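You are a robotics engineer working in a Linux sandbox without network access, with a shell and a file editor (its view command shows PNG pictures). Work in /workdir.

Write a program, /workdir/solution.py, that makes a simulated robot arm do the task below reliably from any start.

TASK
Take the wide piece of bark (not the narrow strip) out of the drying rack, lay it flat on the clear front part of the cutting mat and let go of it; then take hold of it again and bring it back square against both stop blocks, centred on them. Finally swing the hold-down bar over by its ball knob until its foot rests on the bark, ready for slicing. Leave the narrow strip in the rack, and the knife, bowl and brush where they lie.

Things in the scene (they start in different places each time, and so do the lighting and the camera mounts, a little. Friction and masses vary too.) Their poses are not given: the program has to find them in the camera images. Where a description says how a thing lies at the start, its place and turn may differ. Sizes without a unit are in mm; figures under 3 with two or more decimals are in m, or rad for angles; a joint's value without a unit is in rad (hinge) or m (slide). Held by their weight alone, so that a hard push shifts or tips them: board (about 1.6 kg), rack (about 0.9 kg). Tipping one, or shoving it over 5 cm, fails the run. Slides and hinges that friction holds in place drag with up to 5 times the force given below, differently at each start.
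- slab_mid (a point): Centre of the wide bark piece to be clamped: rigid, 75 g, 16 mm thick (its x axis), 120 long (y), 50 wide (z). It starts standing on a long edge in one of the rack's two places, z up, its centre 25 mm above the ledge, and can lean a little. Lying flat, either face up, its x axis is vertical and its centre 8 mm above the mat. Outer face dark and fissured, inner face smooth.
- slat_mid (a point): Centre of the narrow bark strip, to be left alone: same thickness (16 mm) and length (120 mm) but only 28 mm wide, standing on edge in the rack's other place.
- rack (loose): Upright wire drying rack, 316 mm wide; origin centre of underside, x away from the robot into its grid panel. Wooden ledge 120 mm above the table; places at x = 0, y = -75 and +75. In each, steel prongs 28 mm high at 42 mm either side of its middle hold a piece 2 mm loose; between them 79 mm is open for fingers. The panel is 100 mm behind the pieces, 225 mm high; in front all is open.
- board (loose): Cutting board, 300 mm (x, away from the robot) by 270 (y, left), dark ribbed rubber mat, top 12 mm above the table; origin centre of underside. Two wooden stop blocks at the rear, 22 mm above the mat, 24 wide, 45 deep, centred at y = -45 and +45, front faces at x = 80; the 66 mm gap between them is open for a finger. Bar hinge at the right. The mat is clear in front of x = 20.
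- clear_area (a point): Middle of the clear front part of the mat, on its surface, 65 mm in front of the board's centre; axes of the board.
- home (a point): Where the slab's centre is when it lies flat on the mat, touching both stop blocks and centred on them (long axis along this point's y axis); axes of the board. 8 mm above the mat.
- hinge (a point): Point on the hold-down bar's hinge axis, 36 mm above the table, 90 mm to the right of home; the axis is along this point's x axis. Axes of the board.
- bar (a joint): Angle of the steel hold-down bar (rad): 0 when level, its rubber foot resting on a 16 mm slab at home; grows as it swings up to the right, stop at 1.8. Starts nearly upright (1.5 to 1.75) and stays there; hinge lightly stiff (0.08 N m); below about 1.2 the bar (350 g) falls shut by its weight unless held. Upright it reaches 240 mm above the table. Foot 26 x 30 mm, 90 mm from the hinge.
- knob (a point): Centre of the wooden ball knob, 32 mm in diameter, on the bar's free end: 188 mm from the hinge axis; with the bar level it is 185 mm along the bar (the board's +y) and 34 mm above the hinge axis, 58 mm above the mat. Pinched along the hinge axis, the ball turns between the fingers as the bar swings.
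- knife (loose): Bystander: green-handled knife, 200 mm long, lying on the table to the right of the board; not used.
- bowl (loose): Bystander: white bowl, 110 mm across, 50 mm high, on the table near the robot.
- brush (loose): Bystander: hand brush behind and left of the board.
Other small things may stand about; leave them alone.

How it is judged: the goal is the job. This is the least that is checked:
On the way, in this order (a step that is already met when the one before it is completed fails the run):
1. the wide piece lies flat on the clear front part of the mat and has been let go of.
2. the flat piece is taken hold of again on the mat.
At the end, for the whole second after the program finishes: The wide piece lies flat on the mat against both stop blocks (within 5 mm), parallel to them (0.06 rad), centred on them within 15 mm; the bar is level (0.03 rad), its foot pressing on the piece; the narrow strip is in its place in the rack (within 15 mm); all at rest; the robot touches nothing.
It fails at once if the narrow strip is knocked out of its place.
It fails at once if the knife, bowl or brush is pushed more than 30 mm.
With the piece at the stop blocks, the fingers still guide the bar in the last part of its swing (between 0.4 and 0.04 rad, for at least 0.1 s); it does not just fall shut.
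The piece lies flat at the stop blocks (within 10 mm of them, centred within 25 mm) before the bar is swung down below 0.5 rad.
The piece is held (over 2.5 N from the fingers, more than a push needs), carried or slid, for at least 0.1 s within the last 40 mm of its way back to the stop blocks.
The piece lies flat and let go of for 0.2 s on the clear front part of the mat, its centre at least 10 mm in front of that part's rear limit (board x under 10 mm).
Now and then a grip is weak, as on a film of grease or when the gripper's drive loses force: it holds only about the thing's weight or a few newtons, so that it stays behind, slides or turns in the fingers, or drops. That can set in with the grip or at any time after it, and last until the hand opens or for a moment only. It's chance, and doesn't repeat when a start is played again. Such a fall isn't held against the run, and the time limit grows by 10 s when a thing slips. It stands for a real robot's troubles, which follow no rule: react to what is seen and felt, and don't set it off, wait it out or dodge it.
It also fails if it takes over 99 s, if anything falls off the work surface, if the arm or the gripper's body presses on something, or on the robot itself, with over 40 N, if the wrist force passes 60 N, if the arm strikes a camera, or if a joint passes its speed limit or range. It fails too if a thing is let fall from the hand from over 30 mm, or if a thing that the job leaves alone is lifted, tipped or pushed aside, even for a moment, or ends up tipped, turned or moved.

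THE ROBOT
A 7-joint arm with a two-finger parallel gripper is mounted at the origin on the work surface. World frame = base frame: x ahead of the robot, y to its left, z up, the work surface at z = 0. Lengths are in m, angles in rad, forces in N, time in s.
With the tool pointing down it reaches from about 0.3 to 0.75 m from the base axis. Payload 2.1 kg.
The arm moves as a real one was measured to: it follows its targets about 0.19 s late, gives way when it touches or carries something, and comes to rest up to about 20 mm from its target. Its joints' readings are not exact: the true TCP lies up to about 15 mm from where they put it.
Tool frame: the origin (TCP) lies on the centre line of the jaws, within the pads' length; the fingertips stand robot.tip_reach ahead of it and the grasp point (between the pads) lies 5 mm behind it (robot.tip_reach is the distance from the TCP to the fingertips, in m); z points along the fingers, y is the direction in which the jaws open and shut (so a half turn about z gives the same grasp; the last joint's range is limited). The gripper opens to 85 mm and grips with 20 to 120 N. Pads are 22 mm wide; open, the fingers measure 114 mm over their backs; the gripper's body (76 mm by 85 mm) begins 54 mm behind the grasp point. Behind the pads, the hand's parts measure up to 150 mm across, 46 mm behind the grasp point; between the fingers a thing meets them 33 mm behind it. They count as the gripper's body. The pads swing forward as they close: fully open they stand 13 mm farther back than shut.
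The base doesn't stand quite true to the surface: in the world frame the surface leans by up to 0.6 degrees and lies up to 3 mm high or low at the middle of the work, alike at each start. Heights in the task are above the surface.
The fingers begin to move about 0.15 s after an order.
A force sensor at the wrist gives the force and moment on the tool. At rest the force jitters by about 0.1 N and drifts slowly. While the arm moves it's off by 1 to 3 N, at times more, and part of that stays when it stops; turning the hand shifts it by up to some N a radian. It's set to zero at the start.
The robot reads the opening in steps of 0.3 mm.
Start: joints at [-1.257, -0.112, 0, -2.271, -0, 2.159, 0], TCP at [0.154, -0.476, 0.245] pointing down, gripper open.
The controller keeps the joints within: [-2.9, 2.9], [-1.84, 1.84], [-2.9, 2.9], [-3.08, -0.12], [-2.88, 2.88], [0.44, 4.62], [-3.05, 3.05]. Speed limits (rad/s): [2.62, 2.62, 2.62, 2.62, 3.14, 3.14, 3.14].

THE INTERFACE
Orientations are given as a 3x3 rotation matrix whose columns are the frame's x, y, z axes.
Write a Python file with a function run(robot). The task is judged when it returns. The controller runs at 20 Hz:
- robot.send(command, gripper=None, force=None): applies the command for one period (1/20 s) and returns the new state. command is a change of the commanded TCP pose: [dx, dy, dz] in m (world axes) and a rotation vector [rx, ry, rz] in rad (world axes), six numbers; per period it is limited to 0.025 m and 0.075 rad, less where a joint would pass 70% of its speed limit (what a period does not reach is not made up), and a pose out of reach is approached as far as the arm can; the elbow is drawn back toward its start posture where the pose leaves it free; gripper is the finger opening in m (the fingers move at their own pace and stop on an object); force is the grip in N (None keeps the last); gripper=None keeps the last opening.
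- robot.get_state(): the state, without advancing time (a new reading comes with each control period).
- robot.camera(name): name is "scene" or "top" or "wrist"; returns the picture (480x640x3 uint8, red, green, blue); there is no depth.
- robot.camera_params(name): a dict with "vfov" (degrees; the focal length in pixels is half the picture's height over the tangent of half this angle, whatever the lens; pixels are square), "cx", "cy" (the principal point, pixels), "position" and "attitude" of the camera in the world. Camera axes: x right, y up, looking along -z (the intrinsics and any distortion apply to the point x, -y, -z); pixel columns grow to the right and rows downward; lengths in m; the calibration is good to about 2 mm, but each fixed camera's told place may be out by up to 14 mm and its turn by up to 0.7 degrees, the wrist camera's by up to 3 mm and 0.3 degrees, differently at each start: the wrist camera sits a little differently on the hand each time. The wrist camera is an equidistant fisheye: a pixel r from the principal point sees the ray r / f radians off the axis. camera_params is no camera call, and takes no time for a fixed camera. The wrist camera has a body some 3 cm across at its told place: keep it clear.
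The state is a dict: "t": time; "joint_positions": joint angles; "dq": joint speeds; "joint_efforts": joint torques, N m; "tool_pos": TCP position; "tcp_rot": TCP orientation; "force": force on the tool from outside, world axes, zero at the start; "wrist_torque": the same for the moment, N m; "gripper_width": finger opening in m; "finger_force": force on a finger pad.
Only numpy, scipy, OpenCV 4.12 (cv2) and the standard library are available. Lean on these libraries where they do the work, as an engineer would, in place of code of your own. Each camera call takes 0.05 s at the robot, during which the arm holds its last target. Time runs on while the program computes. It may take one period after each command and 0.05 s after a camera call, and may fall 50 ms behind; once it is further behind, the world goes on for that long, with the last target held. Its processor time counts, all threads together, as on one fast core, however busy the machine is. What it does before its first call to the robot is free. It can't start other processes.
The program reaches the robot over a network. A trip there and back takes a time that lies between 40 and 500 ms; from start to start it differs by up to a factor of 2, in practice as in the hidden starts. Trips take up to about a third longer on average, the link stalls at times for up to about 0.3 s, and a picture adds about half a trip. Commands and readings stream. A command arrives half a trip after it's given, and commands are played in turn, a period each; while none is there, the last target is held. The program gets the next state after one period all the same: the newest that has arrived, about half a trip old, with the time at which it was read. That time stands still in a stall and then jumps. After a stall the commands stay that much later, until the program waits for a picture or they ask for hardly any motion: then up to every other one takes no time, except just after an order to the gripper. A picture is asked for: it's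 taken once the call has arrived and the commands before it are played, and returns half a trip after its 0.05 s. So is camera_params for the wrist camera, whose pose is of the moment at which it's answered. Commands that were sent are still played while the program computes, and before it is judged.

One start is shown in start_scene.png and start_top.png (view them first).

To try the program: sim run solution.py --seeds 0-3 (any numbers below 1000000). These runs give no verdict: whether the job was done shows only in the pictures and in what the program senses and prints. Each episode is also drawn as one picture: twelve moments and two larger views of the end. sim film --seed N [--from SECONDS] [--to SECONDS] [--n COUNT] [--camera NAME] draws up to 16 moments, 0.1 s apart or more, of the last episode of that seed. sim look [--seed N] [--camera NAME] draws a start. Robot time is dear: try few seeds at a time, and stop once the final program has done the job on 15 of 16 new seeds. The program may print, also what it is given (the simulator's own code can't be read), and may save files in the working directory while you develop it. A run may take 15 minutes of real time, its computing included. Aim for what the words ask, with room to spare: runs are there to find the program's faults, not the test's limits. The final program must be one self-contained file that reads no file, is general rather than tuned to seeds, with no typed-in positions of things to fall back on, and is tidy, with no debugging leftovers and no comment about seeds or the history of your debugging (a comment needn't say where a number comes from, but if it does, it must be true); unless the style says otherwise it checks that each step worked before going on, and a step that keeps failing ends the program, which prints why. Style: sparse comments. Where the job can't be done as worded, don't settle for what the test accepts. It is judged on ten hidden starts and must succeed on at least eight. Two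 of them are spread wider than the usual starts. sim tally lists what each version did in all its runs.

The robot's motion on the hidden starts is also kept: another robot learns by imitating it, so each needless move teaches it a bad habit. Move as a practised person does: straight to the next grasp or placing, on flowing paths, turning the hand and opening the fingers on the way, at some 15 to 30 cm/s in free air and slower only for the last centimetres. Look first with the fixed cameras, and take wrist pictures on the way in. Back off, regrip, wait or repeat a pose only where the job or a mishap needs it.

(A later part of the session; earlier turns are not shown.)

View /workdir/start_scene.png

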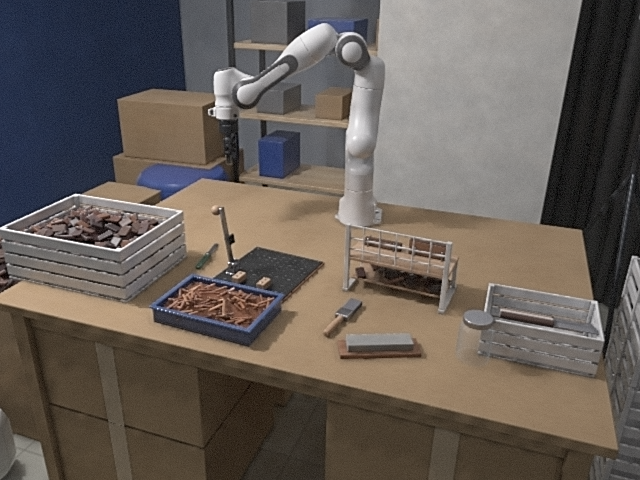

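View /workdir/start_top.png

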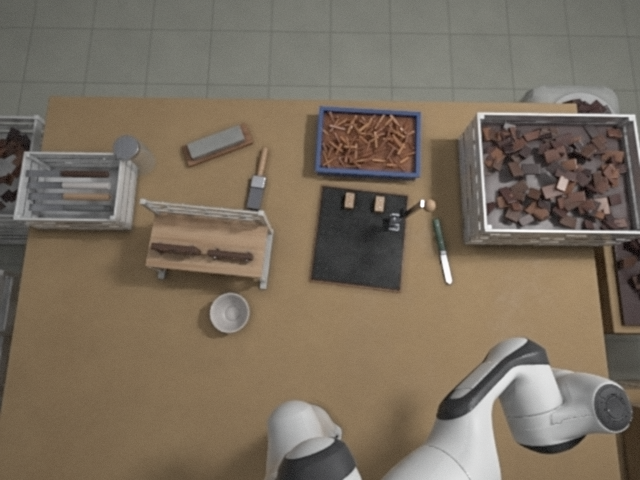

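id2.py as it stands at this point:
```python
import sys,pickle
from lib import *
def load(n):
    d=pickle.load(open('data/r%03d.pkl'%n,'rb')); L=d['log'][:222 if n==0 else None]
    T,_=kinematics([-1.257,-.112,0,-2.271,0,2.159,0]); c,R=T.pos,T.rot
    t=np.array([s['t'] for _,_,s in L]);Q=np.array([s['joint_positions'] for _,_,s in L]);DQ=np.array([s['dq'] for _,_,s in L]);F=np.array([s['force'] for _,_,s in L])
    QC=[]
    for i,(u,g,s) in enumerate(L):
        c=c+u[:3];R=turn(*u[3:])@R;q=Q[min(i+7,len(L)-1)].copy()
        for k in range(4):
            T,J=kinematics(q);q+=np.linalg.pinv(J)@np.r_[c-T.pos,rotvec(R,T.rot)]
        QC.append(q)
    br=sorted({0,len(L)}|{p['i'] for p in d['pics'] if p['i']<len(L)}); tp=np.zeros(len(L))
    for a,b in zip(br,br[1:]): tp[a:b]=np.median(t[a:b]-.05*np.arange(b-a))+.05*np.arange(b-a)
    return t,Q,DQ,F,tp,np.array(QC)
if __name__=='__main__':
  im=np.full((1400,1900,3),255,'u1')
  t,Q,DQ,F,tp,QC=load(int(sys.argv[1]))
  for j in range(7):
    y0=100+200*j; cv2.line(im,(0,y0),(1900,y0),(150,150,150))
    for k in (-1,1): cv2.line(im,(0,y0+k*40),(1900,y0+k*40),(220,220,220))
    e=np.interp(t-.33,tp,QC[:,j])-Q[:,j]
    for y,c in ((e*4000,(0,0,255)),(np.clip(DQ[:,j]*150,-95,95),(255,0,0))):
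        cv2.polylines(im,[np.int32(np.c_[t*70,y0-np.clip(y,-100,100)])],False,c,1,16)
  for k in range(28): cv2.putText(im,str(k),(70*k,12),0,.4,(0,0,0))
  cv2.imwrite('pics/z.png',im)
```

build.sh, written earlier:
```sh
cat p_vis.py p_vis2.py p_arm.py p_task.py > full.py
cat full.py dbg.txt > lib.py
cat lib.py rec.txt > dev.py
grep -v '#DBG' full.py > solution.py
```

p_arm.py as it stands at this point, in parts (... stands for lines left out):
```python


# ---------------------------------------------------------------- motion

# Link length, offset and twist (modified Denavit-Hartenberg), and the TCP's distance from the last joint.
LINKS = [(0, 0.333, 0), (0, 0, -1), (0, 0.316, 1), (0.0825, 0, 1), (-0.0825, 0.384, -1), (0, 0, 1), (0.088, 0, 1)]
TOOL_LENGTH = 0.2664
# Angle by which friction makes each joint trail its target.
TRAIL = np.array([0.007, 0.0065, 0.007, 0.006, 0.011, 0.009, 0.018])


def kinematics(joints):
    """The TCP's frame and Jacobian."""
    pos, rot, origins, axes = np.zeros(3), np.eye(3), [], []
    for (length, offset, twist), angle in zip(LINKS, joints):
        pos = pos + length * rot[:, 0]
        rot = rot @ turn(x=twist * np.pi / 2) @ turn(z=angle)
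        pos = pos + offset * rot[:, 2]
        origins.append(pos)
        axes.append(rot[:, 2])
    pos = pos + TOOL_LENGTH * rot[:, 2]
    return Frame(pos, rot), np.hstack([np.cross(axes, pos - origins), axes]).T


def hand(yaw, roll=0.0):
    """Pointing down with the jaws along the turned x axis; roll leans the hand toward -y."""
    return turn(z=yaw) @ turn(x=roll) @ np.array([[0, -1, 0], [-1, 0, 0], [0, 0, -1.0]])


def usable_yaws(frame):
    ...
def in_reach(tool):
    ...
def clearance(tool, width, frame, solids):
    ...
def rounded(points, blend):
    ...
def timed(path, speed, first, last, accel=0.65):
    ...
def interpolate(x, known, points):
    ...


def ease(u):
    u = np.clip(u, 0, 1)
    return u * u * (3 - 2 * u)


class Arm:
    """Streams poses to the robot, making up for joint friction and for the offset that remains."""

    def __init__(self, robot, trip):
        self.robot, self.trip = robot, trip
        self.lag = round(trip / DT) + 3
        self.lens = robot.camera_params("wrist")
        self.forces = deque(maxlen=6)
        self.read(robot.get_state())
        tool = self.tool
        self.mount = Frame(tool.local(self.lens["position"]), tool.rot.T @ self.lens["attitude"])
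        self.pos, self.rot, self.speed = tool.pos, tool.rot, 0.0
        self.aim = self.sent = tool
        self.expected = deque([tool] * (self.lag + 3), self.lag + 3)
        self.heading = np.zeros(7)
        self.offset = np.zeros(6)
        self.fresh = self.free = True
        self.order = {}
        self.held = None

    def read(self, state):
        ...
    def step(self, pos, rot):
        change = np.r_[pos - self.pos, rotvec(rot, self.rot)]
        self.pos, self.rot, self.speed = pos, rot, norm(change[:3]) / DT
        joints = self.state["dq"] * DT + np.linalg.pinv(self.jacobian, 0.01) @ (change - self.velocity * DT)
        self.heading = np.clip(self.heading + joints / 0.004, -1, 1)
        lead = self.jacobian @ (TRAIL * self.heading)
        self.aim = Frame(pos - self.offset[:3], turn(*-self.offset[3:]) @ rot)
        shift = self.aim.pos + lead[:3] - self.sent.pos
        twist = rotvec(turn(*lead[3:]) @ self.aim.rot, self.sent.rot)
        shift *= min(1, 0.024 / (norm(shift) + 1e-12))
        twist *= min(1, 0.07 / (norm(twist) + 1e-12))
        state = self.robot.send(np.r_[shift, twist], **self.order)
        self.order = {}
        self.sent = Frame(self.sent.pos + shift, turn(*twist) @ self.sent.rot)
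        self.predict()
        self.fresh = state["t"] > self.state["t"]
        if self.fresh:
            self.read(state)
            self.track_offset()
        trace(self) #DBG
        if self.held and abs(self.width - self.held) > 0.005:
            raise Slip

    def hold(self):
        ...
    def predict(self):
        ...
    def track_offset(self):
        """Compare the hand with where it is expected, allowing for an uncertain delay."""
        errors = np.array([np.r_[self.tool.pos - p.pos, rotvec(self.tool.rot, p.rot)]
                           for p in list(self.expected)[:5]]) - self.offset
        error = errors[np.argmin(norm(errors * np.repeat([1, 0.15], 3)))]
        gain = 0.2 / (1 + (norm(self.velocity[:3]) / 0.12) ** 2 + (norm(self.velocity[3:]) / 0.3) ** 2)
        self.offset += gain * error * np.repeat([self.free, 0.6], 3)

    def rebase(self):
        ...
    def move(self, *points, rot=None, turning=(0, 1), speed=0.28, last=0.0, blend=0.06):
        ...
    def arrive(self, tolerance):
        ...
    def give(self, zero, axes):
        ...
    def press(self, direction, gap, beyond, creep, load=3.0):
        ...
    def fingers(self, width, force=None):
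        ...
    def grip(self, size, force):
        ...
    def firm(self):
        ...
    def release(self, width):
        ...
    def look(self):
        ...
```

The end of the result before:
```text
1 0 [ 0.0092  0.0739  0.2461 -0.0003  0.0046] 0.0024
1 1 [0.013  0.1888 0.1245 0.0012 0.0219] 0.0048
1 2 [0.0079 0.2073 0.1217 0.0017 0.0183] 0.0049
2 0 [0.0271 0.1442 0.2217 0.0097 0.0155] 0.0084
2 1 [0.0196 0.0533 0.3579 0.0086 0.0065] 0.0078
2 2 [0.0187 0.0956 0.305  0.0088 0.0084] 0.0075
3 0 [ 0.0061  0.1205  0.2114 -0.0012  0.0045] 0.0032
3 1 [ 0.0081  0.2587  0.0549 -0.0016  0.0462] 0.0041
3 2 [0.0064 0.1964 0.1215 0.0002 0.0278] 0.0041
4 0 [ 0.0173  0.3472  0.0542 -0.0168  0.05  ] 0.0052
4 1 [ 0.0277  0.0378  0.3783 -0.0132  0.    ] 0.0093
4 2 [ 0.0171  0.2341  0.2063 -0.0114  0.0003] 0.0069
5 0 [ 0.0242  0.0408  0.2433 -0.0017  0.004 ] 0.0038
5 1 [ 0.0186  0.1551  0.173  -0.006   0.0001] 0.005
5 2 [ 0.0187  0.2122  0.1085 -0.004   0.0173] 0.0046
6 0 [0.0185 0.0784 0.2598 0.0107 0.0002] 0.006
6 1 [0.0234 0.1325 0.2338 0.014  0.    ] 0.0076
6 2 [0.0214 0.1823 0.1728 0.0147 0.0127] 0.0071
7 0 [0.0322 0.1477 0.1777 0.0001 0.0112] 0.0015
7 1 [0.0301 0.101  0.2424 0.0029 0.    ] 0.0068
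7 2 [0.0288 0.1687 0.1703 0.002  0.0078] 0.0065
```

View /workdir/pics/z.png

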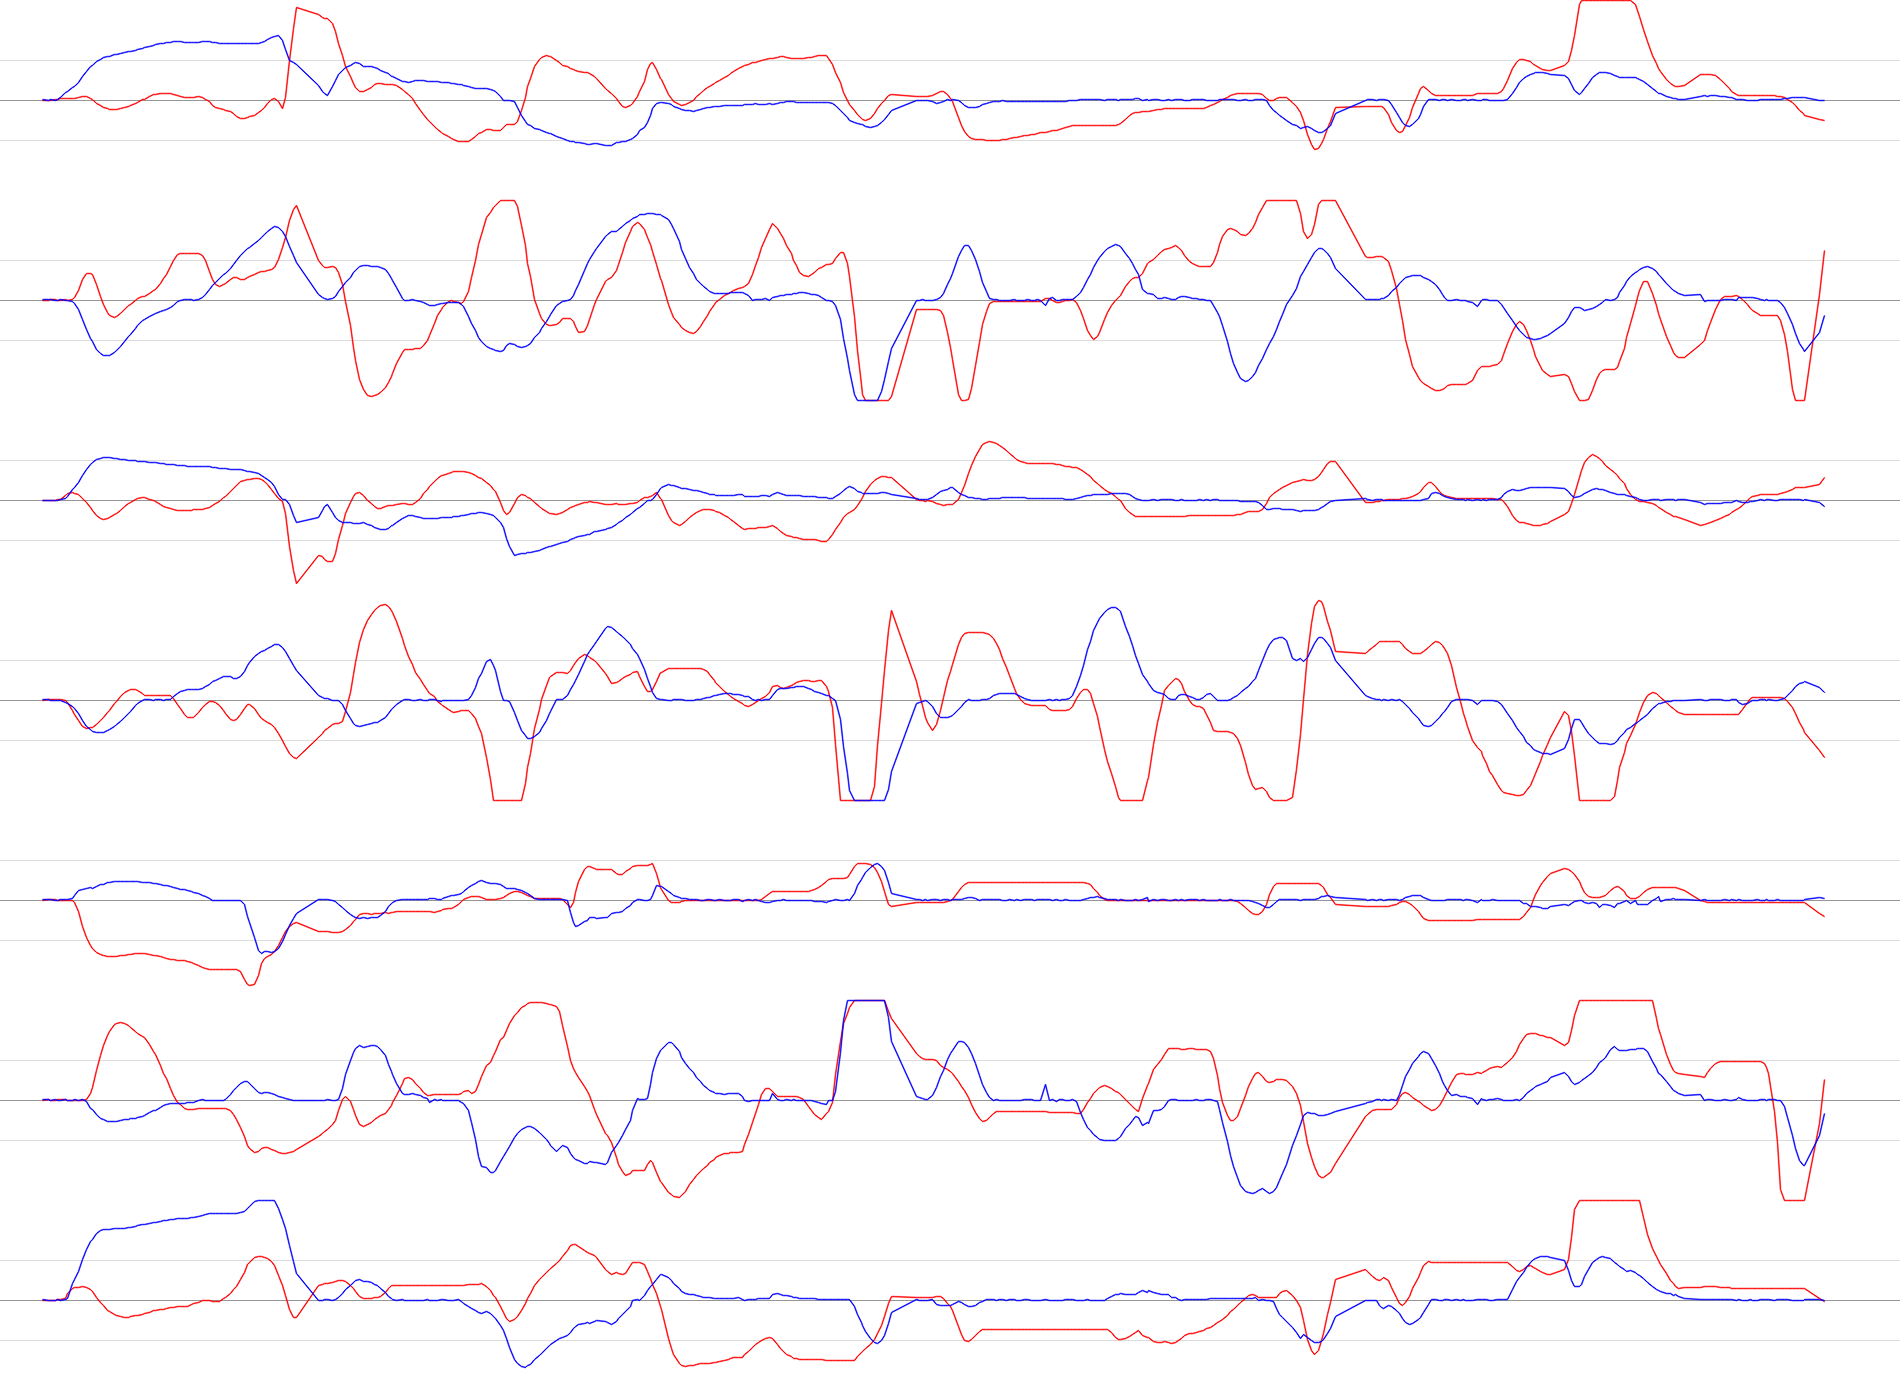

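```bash
cd /workdir; cat > id4.py <<'E'
from id2 import *
np.set_printoptions(precision=3)
runs=[load(int(n)) for n in sys.argv[1:]]
Kq=np.diag([40,30,50,25,35,25,10.]);Dq=np.diag([4,6,5,5,3,2,1.])
def taus(r,d,kx=750,kr=15,back=.16):
    t,Q,DQ,F,tp,QC=r; out=[]
    for i in range(len(t)):
        T,J=kinematics(Q[i]); Jf=J.copy(); Jf[:3]+=np.cross(J[3:].T,-back*T.rot[:,2]).T
        e=np.array([np.interp(t[i]-d,tp,QC[:,j]) for j in range(7)])-Q[i]
        out.append((Kq+Jf.T@np.diag([kx]*3+[kr]*3)@Jf)@e-(Dq+Jf.T@np.diag([37]*3+[2]*3)@Jf)@DQ[i])
    return np.array(out)
for back in (0,.08,.16):
 for kx in (400,750):
  for d in (.15,.2,.25):
    res=[];co=[]
    TT=[taus(r,d,kx,15,back) for r in runs]
    for j in range(7):
        A=[];b=[]
        for r,tau in zip(runs,TT):
            dq=r[2];ok=(abs(dq[:,j])>.015)&(abs(dq).max(1)<.45)&(abs(r[3][:,2])<3.3)&(r[0]<21)
            acc=np.gradient(dq[:,j])/.05
            A.append(np.c_[np.sign(dq[:,j]),np.ones(len(dq)),dq[:,j],acc][ok]);b.append(tau[ok,j])
        A=np.vstack(A);b=np.concatenate(b);x=np.linalg.lstsq(A,b,rcond=None)[0];res.append(np.median(abs(b-A@x)));co.append(x)
    co=np.array(co);print(back,kx,d,'res',np.array(res),'fr',co[:,0],'b',co[:,1],'v',co[[1,3,5],2])
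im=np.full((1400,1900,3),255,'u1');r=runs[-1];tau=taus(r,.2);t,Q,DQ=r[:3]
for j in range(7):
      y0=100+200*j; cv2.line(im,(0,y0),(1900,y0),(150,150,150))
      for kk in (-1,1): cv2.line(im,(0,y0+kk*30),(1900,y0+kk*30),(220,220,220))
      for y,c in ((tau[:,j]*30,(0,0,255)),(DQ[:,j]*150,(255,0,0))):
        cv2.polylines(im,[np.int32(np.c_[t*70,y0-np.clip(y,-100,100)])],False,c,1,16)
cv2.imwrite('pics/z.png',im)
E
python3 id4.py 0 2 1
```

View /workdir/pics/z.png

```text
0 400 0.15 res [1.091 0.92  1.125 0.628 0.655 0.409 0.097] fr [-0.377  1.405 -0.664  1.473  0.973  0.965  0.502] b [-0.671 -2.043  0.562  1.486 -0.261  0.042  0.05 ] v [5.54  4.646 2.572]
0 400 0.2 res [0.756 0.62  0.794 0.506 0.343 0.316 0.056] fr [-0.074  1.179 -0.049  1.166  0.972  0.883  0.493] b [-0.346 -1.939  0.277  1.616 -0.148  0.104  0.015] v [2.245 2.628 1.496]
0 400 0.25 res [0.317 0.489 0.585 0.582 0.112 0.214 0.043] fr [0.282 1.005 0.533 0.857 0.969 0.809 0.485] b [-0.003 -1.872  0.011  1.765 -0.027  0.169 -0.019] v [-1.45  0.38  0.37]
0 750 0.15 res [2.442 2.191 2.488 1.606 1.81  1.058 0.097] fr [-1.6    2.139 -2.319  2.89   1.168  1.366  0.502] b [-1.751 -3.539  1.568  2.239 -0.774  0.235  0.05 ] v [14.897  9.951  1.304]
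0 750 0.2 res [1.71  1.506 1.732 1.005 1.278 0.844 0.056] fr [-1.038  1.75  -1.18   2.337  1.155  1.244  0.493] b [-1.161 -3.351  1.027  2.461 -0.546  0.333  0.015] v [9.808 7.018 0.458]
0 750 0.25 res [1.208 0.901 1.051 0.767 0.603 0.684 0.043] fr [-0.394  1.451 -0.096  1.782  1.14   1.129  0.485] b [-0.537 -3.225  0.511  2.717 -0.307  0.437 -0.019] v [ 4.062  3.706 -0.412]
0.08 400 0.15 res [1.035 0.915 1.099 0.609 0.411 0.301 0.097] fr [-0.199  1.557 -0.872  1.357  0.844  0.785  0.502] b [-0.736 -2.037  0.514  1.401 -0.143 -0.006  0.05 ] v [6.476 4.168 2.277]
0.08 400 0.2 res [0.679 0.537 0.781 0.384 0.205 0.202 0.056] fr [ 0.1    1.318 -0.237  1.07   0.847  0.723  0.493] b [-0.402 -1.921  0.223  1.515 -0.073  0.041  0.015] v [2.951 2.373 1.328]
0.08 400 0.25 res [0.267 0.45  0.53  0.442 0.094 0.156 0.043] fr [0.454 1.129 0.364 0.779 0.848 0.667 0.485] b [-0.05  -1.838 -0.049  1.644  0.005  0.091 -0.019] v [-0.972  0.362  0.338]
0.08 750 0.15 res [2.298 2.136 2.416 1.569 1.188 0.73  0.097] fr [-1.273  2.434 -2.76   2.642  0.929  1.011  0.502] b [-1.89  -3.553  1.488  2.101 -0.485  0.171  0.05 ] v [16.993  8.721  0.498]
0.08 750 0.2 res [1.566 1.363 1.639 1.075 0.806 0.577 0.056] fr [-0.718  2.02  -1.584  2.125  0.924  0.925  0.493] b [-1.284 -3.34   0.936  2.291 -0.338  0.241  0.015] v [11.472  6.206 -0.11 ]
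0.08 750 0.25 res [1.12  0.753 1.133 0.536 0.379 0.437 0.043] fr [-0.077  1.694 -0.463  1.603  0.918  0.843  0.485] b [-0.643 -3.186  0.411  2.513 -0.182  0.317 -0.019] v [ 5.299  3.337 -0.726]
0.16 400 0.15 res [0.97  0.824 1.088 0.623 0.163 0.211 0.097] fr [-0.012  1.687 -1.077  1.248  0.774  0.651  0.502] b [-0.804 -2.03   0.47   1.321 -0.031 -0.05   0.05 ] v [7.494 3.291 2.192]
0.16 400 0.2 res [0.678 0.51  0.799 0.38  0.076 0.145 0.056] fr [ 0.283  1.443 -0.424  0.975  0.78   0.609  0.493] b [-0.462 -1.91   0.173  1.424 -0.003 -0.012  0.015] v [3.703 1.789 1.28 ]
0.16 400 0.25 res [0.342 0.486 0.482 0.345 0.091 0.141 0.043] fr [0.635 1.248 0.197 0.697 0.784 0.572 0.485] b [-0.101 -1.822 -0.104  1.543  0.031  0.03  -0.019] v [-0.484  0.084  0.336]
0.16 750 0.15 res [2.293 1.961 2.441 1.609 0.521 0.42  0.097] fr [-0.928  2.67  -3.196  2.418  0.802  0.742  0.502] b [-2.035 -3.55   1.418  1.963 -0.207  0.1    0.05 ] v [19.345  6.621  0.191]
0.16 750 0.2 res [1.565 1.237 1.632 1.052 0.339 0.287 0.056] fr [-0.379  2.248 -1.984  1.928  0.802  0.694  0.493] b [-1.413 -3.332  0.854  2.133 -0.14   0.155  0.015] v [13.327  4.658 -0.348]
0.16 750 0.25 res [1.023 0.706 1.03  0.602 0.157 0.196 0.043] fr [ 0.257  1.91  -0.827  1.431  0.803  0.646  0.485] b [-0.756 -3.166  0.32   2.334 -0.064  0.215 -0.019] v [ 6.659  2.362 -0.877]
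```

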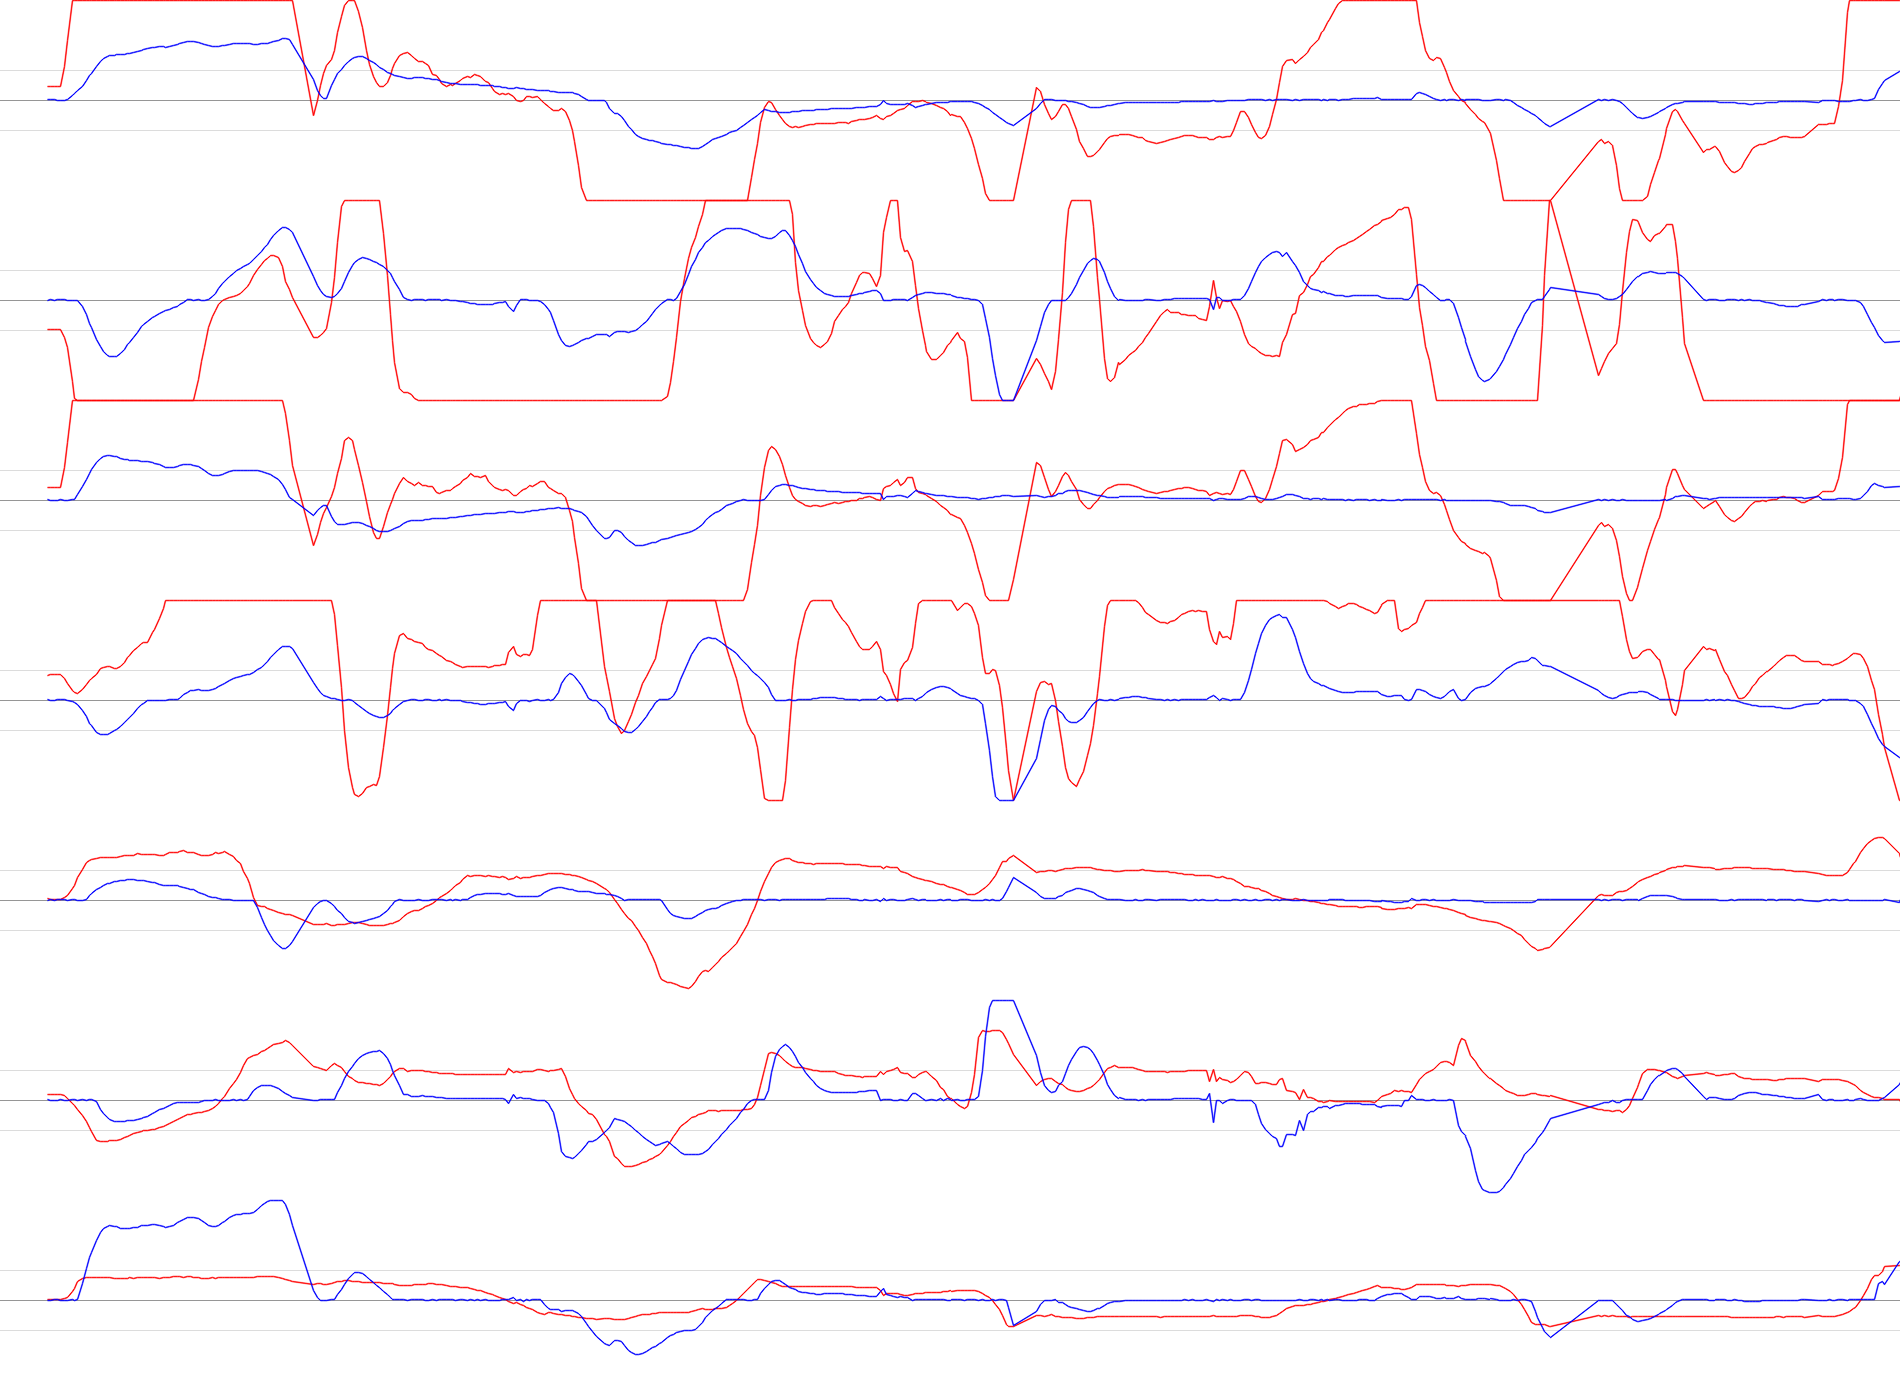

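```bash
cd /workdir; cat > id5.py <<'E'
from id2 import *
np.set_printoptions(precision=3)
Kq=np.diag([40,30,50,25,35,25,10.]);Dq=np.diag([4,6,5,5,3,2,1.])
def parts(q):
    pos, rot, O, Z = np.zeros(3), np.eye(3), [], []
    for (l,o,tw),a in zip(LINKS,q):
        pos=pos+l*rot[:,0];rot=rot@turn(x=tw*np.pi/2)@turn(z=a);pos=pos+o*rot[:,2];O.append(pos);Z.append(rot[:,2])
    O=np.array(O);Z=np.array(Z);M=np.diag([.25,.25,.2,.2,.09,.09,.08])
    for m,p,k in ((3.2,O[2],3),(3.6,O[3]*.8+O[4]*.2,4),(1.2,O[3]*.3+O[4]*.7,5),(1.7,(O[5]+O[6])/2,6),(1.8,O[6]+.13*Z[6],7)):
        J=np.cross(Z,p-O).T;J[:,k:]=0;M=M+m*J.T@J
    Jf=np.cross(Z,O[6]+.107*Z[6]-O).T; J=np.vstack([np.cross(Z,O[6]+TOOL_LENGTH*Z[6]-O).T,Z.T])
    return M,Jf.T@Jf,Z@Z.T,J
h=.0125
def advance(q,v,fr,u,M,K,D,f,b):
    A=M+h*D+h*h*K; rhs=(M@v[...,None])[...,0]+h*((K@(u-q)[...,None])[...,0]+b); Ai=np.linalg.inv(A)
    v=(Ai@(rhs+fr)[...,None])[...,0]
    for it in range(3):
        for j in range(7):
            new=np.clip(fr[:,j]-v[:,j]/Ai[:,j,j],-h*f[:,j],h*f[:,j]); v=v+Ai[:,:,j]*(new-fr[:,j])[:,None]; fr[:,j]=new
    return q+h*v,v,fr
def simulate(X,r):
    t,Q,DQ,F,tp,QC,P=r; n=len(X); T=np.arange(t[0],t[-1],h); idx=np.searchsorted(t,T).clip(0,len(t)-1)
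    U=np.stack([interpolate(T-x[4],tp,QC) for x in X],1); q=np.tile(Q[0],(n,1));v=0*q;fr=0*q;out=[]
    c=lambda k:X[:,k,None,None]
    for k,i in enumerate(idx):
        M,Jt,Jr,J=P[i]
        q,v,fr=advance(q,v,fr,U[k],M*c(5),Kq+c(0)*Jt+c(1)*Jr,Dq+c(2)*Jt+c(3)*Jr,X[:,6:13],X[:,13:20]);out.append(q)
    out=np.array(out); JJ=np.array([p[3] for p in P])
    return np.stack([np.einsum('tij,tj->ti',JJ,interpolate(t,T,out[:,a])-Q) for a in range(n)])
if __name__=='__main__':
  runs=[]
  for n in sys.argv[1:]:
    r=load(int(n)); k=np.searchsorted(r[0],21); r=[a[:k] for a in r]; runs.append((*r,[parts(q) for q in r[1]]))
  x=np.array([400,15,37,2,.25,1,.6,1.1,.5,.8,.78,.57,.48,0,-1.5,0,1.3,0,0,0.]);sc=np.r_[200,10,20,1,.05,.5,[.5]*7,[.5]*7];x0=x.copy()
  W=[]
  for r in runs:
    v=np.array([norm(p[3][:3]@d) for p,d in zip(r[6],r[2])]); W.append(((abs(r[3][:,2])<3.3)/(1+v/.08))[:,None]*[1,1,1,.2,.2,.2])
  for it in range(7):
    X=np.vstack([x,x+np.diag(sc*.05)]); E=[simulate(X,r) for r in runs]; R=np.concatenate([(e*w).reshape(len(X),-1) for e,w in zip(E,W)],1)
    w=1/np.sqrt(1+(R[0]/.0015)**2); Jm=((R[1:]-R[0])/.05).T*w[:,None]
    print(it,R[0].reshape(-1,6).std(0)*1e3,x,flush=True)
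    x=x+sc*np.linalg.solve(Jm.T@Jm+np.eye(20)*2e-5,-Jm.T@(R[0]*w)+1e-5*(x0-x)/sc)
  np.save('model.npy',x)
  im=np.full((1200,1900,3),255,'u1');t=runs[-1][0]
  for j in range(6):
      y0=100+200*j
      for kk in (-1,0,1): cv2.line(im,(0,y0+kk*40),(1900,y0+kk*40),(200,200,200))
      cv2.polylines(im,[np.int32(np.c_[t*90,y0-np.clip(E[-1][0][:,j]*(8000 if j<3 else 2300),-100,100)])],False,(0,0,255),1,16)
  cv2.imwrite('pics/z.png',im)
E
time OMP_NUM_THREADS=1 python3 id5.py 0 1 2
```

View /workdir/pics/z.png

```text
0 [2.142 1.215 3.509 0.39  0.798 0.365] [400.    15.    37.     2.     0.25   1.     0.6    1.1    0.5    0.8    0.78   0.57   0.48   0.    -1.5    0.     1.3    0.     0.     0.  ]
1 [1.324 0.822 2.214 0.207 0.557 0.257] [534.509  17.373  42.934   1.848   0.252   0.957   0.898   1.465   0.664   1.062   0.824   0.684   0.554   0.254  -0.093  -0.193   0.066  -0.027  -0.102  -0.007]
2 [1.061 0.7   1.284 0.216 0.507 0.252] [419.404  14.673  32.411   1.903   0.245   0.83    0.947   1.305   0.675   0.931   0.784   0.674   0.523   0.217   0.993  -0.167  -0.846  -0.02   -0.171  -0.005]
3 [1.029 0.729 0.934 0.232 0.53  0.264] [294.205  12.233  20.824   1.879   0.242   0.717   0.848   1.082   0.661   0.75    0.742   0.61    0.482   0.21    1.185  -0.177  -0.971  -0.03   -0.039   0.002]
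4 [1.016 0.757 0.915 0.233 0.549 0.256] [259.898  12.431  16.955   1.893   0.242   0.682   0.803   1.001   0.645   0.691   0.734   0.59    0.483   0.236   1.123  -0.196  -0.941  -0.038   0.021   0.003]
5 [1.013 0.769 0.914 0.235 0.557 0.253] [249.528  12.511  15.745   1.882   0.242   0.668   0.793   0.977   0.643   0.665   0.729   0.581   0.484   0.243   1.103  -0.199  -0.923  -0.04    0.036   0.003]
6 [1.011 0.774 0.914 0.236 0.56  0.251] [244.942  12.509  15.23    1.87    0.242   0.662   0.79    0.966   0.643   0.652   0.727   0.577   0.483   0.246   1.092  -0.2    -0.911  -0.041   0.04    0.003]

real	0m9.418s
user	0m9.299s
sys	0m0.076s
```

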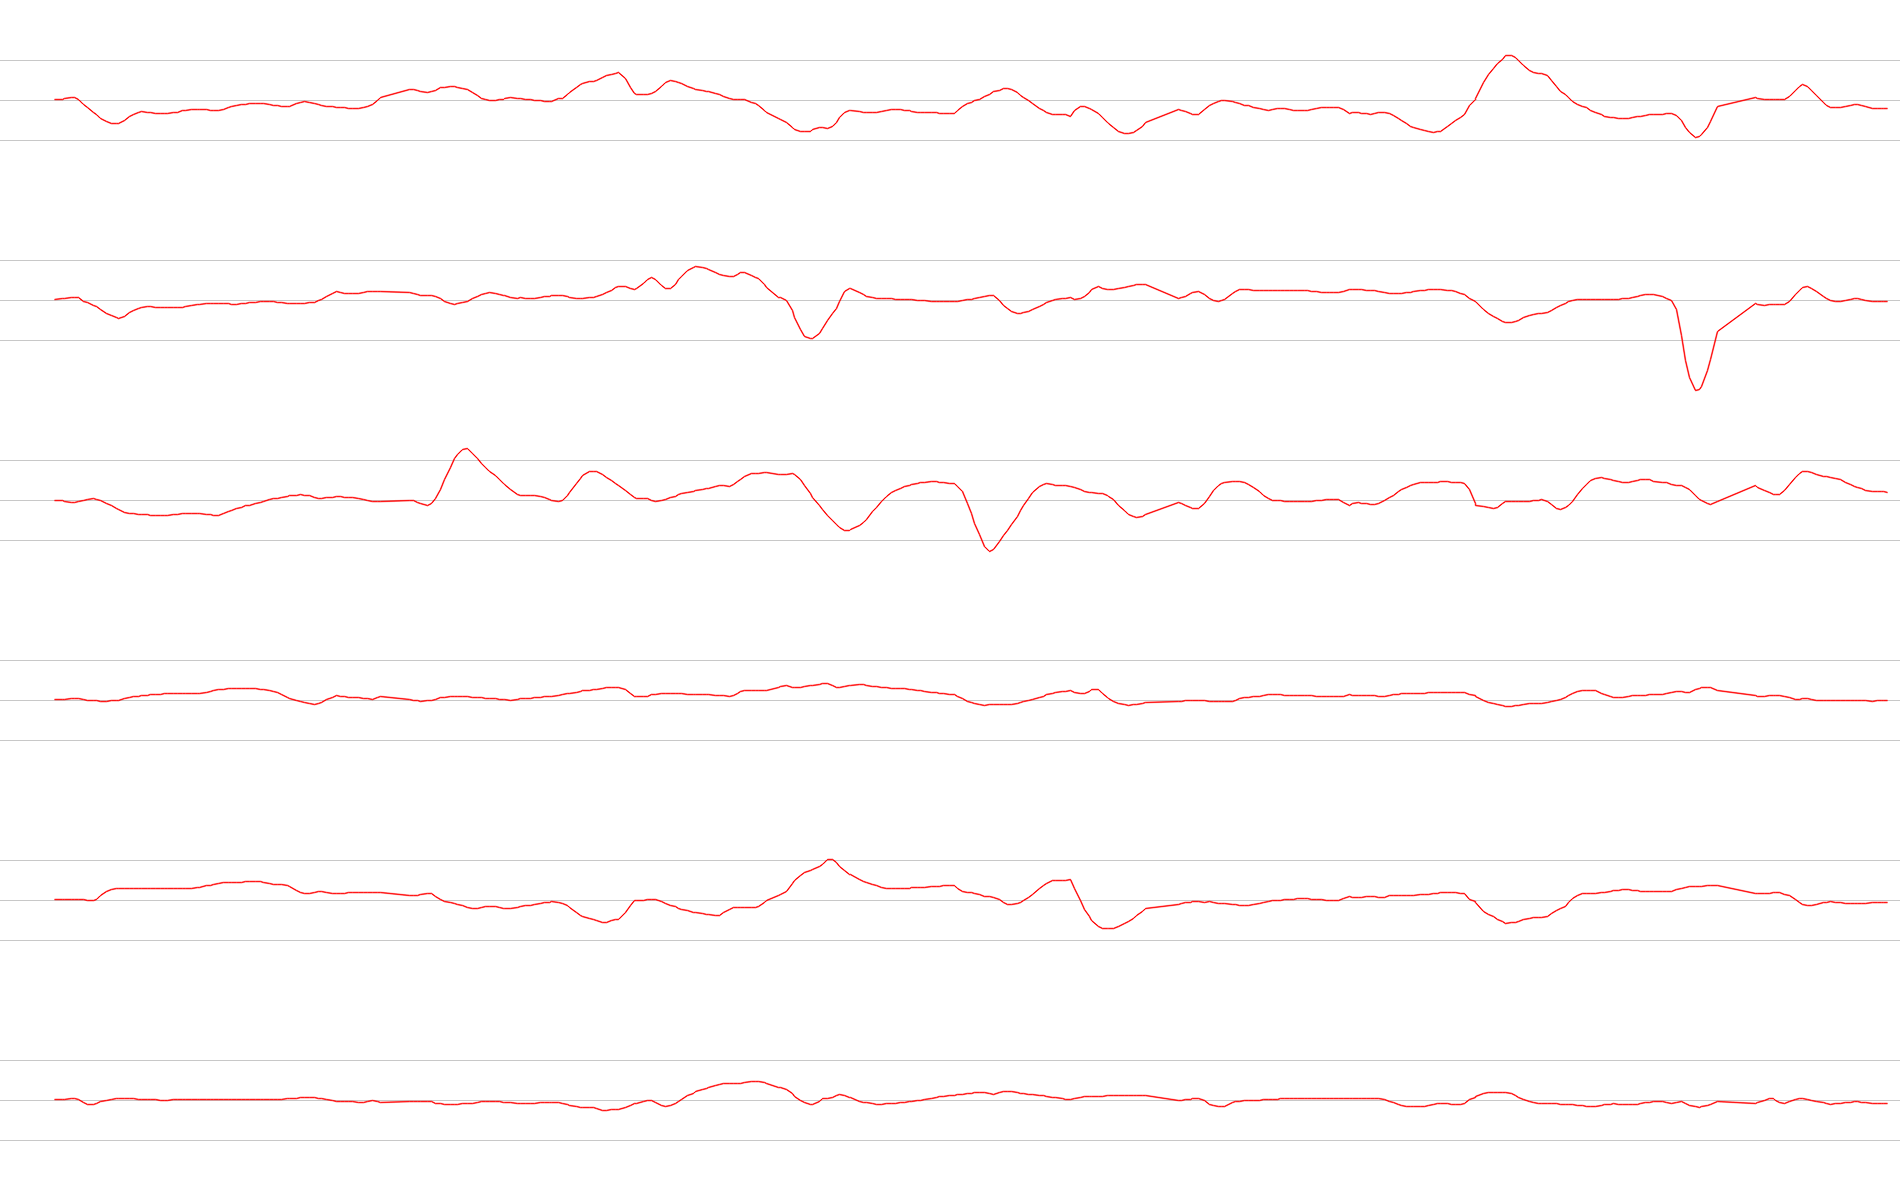

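```bash
cd /workdir; python3 - <<'E'
s=open('p_arm.py').read()
a=s.index("# Angle by which"); b=s.index("def kinematics")
s=s[:a]+'''FLANGE_BACK = 0.16
# A model of how the arm follows its targets, fitted to recorded moves: springs at the joints and at
# the flange work against each joint's friction and a constant load.
JOINT_SPRINGS = np.array([40, 30, 50, 25, 35, 25, 10])
FLANGE_SPRINGS = np.repeat([245, 12.5], 3)
FRICTION = np.array([0.79, 0.97, 0.64, 0.65, 0.73, 0.58, 0.48])
LOAD = np.array([0.25, 1.09, -0.2, -0.91, 0.0, 0.0, 0.0])


'''+s[b:]
s=s.replace('''def hand(yaw''','''def give_under(torques, tool, jacobian):
    """The TCP's shift and twist under these joint torques."""
    flange = jacobian.copy()
    flange[:3] += np.cross(jacobian[3:].T, -FLANGE_BACK * tool.rot[:, 2]).T
    return jacobian @ np.linalg.solve(np.diag(JOINT_SPRINGS) + flange.T * FLANGE_SPRINGS @ flange, torques)


def hand(yaw''').replace("give_under","deflection")
s=s.replace("lead = self.jacobian @ (TRAIL * self.heading)","lead = deflection(PP['ff']*FRICTION * self.heading - LOAD, self.tool, self.jacobian)")
s=s.replace("joints / 0.004","joints / PP['h']").replace("gain = 0.2 /","gain = PP['g'] /").replace("/ 0.12) ** 2","/ PP['v']) ** 2").replace("round(trip / DT) + 3","round(trip / DT + 2.4)")
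s=s.replace("class Arm:","PP=dict(ff=1,h=.004,g=.2,v=.12) #DBG\nclass Arm:")
open('p_arm.py','w').write(s)
E
sh build.sh; cat > off.py <<'E'
from id5 import *
import lib
X=np.load('model.npy')
class Fake:
    def __init__(s,fs=1,extra=0):
        s.q0=np.array([-1.257,-.112,0,-2.271,0,2.159,0]);s.qc=s.q0.copy();s.q=s.q0[None].copy();s.v=0*s.q;s.fr=0*s.q;s.t=0;s.T,_=kinematics(s.q0);s.U=deque([s.q0]*(6+extra),6+extra);s.fs=fs
    def camera_params(s,n): return dict(position=np.zeros(3),attitude=np.eye(3))
    def get_state(s): return dict(t=s.t,joint_positions=s.q[0].copy(),dq=s.v[0]+np.random.randn(7)*.0007,force=np.zeros(3),gripper_width=.05,finger_force=0,tool_pos=None)
    def send(s,c,**k):
        s.T=Frame(s.T.pos+c[:3],turn(*c[3:])@s.T.rot);_,J=kinematics(s.qc);N=np.eye(7)-np.linalg.pinv(J)@J;q=s.qc-N[:,2]*s.qc[2]*.75*.05
        for i in range(2): T,J=kinematics(q);q=q+np.linalg.pinv(J)@np.r_[s.T.pos-T.pos,rotvec(s.T.rot,T.rot)]
        s.qc=q;s.U.append(q);M,Jt,Jr,_=parts(s.q[0])
        for i in range(4): s.q,s.v,s.fr=advance(s.q,s.v,s.fr,s.U[0]+(s.U[1]-s.U[0])*(i/4-.6),(M*X[5])[None],(Kq+X[0]*Jt+X[1]*Jr)[None],(Dq+X[2]*Jt+X[3]*Jr)[None],X[None,6:13]*s.fs,X[None,13:20])
        s.t+=.05;return s.get_state()
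def scen(fs,B,Rk,verbose=False):
    r=Fake(fs);a=Arm(r,.125);E=[]
    def hold(n):
        for i in range(n): a.hold()
    def rec():
        hold(7);E.append(np.r_[a.tool.local(a.pos)*1e3,norm(rotvec(a.tool.rot,a.rot))*57]);hold(6);E.append(np.r_[a.tool.local(a.pos)*1e3,norm(rotvec(a.tool.rot,a.rot))*57])
    a.move(np.array([.45,-.13,.31]),Rk([0,-.015,.26]),rot=hand(Rk.yaw),blend=.4);hold(11)
    a.move(Rk([.008,0,.2]),Rk([.008,0,.16]),speed=.16);rec()
    a.move(Rk([0,0,.28]),B([-.06,0,.28]),B([-.06,0,.05]),rot=turn(y=.6)@hand(B.yaw),turning=(.25,.95),blend=.11);hold(20)
    a.move(B([-.06,0,.075]),B([-.065,0,.095]),rot=hand(B.yaw));hold(11)
    a.move(B([-.06,.015,.065]),B([-.06,.015,.026]),speed=.16);rec()
    a.move(B([-.057,.015,.03]),B([.015,0,.03]),B([.055,0,.03]),speed=.17);rec()
    K=B(knob_at(1.63));a.move(B([.055,0,.3]),K+.07*UP,blend=.12);hold(11);K=B(knob_at(1.7))
    a.move(K+.035*UP,K,speed=.16);rec();a.rebase();a.free=False
    path=B(knob_at(np.linspace(1.7,0,60)));path+=np.outer(np.linspace(1,0,60),a.pos-path[0]);T=timed(path,.17,0,0);S=[];P=B(knob_at(np.linspace(1.7,0,600)));P+=np.outer(np.linspace(1,0,600),a.pos-P[0])
    for t in np.arange(.05,T[-1]+.3,.05): a.step(interpolate(t,T,path),a.rot);S.append(norm(P-a.tool.pos).min()*1e3)
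    return np.array(E),max(S),np.mean(S)
if __name__=='__main__':
  np.set_printoptions(precision=1)
  SC=[(1,Frame([.505,-.26,0],turn(z=-.14)),Frame([.49,.27,0],turn(z=.4))),(.85,Frame([.58,-.1,0],turn(z=.1)),Frame([.55,.15,0],turn(z=-.4))),(1.15,Frame([.45,-.18,0],turn(z=0)),Frame([.42,.36,0],turn(z=0)))]
  base=dict(lib.PP)
  for ch in eval(sys.argv[1]):
    lib.PP.update(base);lib.PP.update(ch);o=[scen(*s) for s in SC];E=np.array([x[0] for x in o]);m=np.abs(E).max(0)
    print(ch,'\n  arrive',*m[0::2],'\n  closed',*m[1::2],'swing',np.array([x[1:] for x in o]).T.ravel())
E
OMP_NUM_THREADS=1 python3 off.py "[{},{'ff':0},{'ff':.8},{'h':.01},{'h':.002},{'g':.1},{'g':.1,'v':.06},{'g':0},{'g':.2,'v':.04}]"
```

```text
{} 
  arrive [2.7 2.1 3.2 0.6] [6.2 9.1 6.5 0.9] [2.7 3.7 0.8 0.9] [3.3 0.7 3.6 0.7] 
  closed [1.3 2.5 4.1 0.5] [2.9 6.1 4.7 0.7] [3.2 4.9 4.3 0.8] [3.1 1.5 3.5 0.6] swing [11.6 11.9  9.6  6.7  6.7  5.8]
{'ff': 0} 
  arrive [1.3 2.1 1.1 1.1] [4.2 9.5 6.2 1.5] [6.  3.4 2.5 1.9] [0.6 0.7 1.4 1.6] 
  closed [1.8 3.1 1.6 0.6] [1.7 6.  5.8 1.3] [4.3 2.8 5.3 1.4] [0.8 2.9 1.6 1.1] swing [6.4 6.5 6.4 4.1 4.2 4.6]
{'ff': 0.8} 
  arrive [1.5 1.  3.7 0.7] [5.9 9.1 5.  0.7] [3.3 3.5 1.3 0.6] [2.6 0.6 3.8 0.7] 
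  closed [0.8 0.9 4.3 0.4] [2.6 5.9 2.6 0.5] [3.8 5.7 4.6 0.6] [2.3 1.7 3.6 0.5] swing [10.6 11.   8.1  6.5  6.6  4.9]
{'h': 0.01} 
  arrive [2.9 3.2 3.4 0.6] [6.7 8.9 7.1 0.9] [3.2 4.6 0.6 0.6] [3.2 0.7 4.1 0.5] 
  closed [2.1 2.8 4.9 0.3] [3.7 5.4 5.  0.6] [3.6 5.7 4.  0.6] [2.5 0.5 4.  0.3] swing [12.8 13.6 11.5  7.3  8.2  7. ]
{'h': 0.002} 
  arrive [1.7 1.8 3.8 0.6] [3.7 9.2 5.6 0.9] [2.7 3.  0.9 0.8] [2.5 0.9 3.5 0.5] 
  closed [0.9 0.9 2.  0.3] [2.4 6.3 4.  0.7] [3.2 5.2 4.3 0.7] [2.3 1.  3.3 0.4] swing [11.5 11.9  9.8  6.7  7.1  6.1]
{'g': 0.1} 
  arrive [1.7 1.2 4.2 0.6] [6.7 8.  5.1 0.7] [2.2 3.5 1.1 0.7] [2.1 0.9 5.  0.5] 
  closed [0.5 1.5 4.1 0.5] [4.4 6.5 3.5 0.6] [3.  4.6 2.2 0.7] [1.7 1.5 4.9 0.4] swing [11.5 12.2  9.3  7.2  7.8  5.6]
{'g': 0.1, 'v': 0.06} 
  arrive [1.7 1.4 4.2 0.4] [6.8 7.6 4.9 0.7] [2.2 3.4 2.8 0.6] [2.  0.8 5.  0.5] 
  closed [0.5 1.7 4.2 0.4] [5.1 6.5 3.7 0.6] [2.7 4.7 0.4 0.6] [1.6 1.4 4.9 0.4] swing [11.2 12.2  9.3  6.9  7.9  5.5]
{'g': 0} 
  arrive [1.1 0.7 5.3 0.4] [6.3 7.5 5.4 0.5] [3.1 1.  1.3 0.4] [2.4 0.2 6.3 0.4] 
  closed [0.7 0.7 5.2 0.3] [5.2 6.6 4.9 0.4] [1.4 1.3 1.8 0.3] [2.1 0.9 6.2 0.3] swing [ 9.5 10.   8.4  5.7  6.6  4.9]
{'g': 0.2, 'v': 0.04} 
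  arrive [2.1 2.1 4.  0.4] [6.6 8.3 6.2 0.8] [3.1 4.2 3.4 0.7] [2.9 1.1 5.3 0.6] 
  closed [0.9 2.4 4.2 0.4] [4.7 7.1 4.9 0.7] [3.8 5.5 0.9 0.7] [2.7 1.5 5.2 0.6] swing [12.2 13.3  9.8  7.6  8.4  5.9]
```

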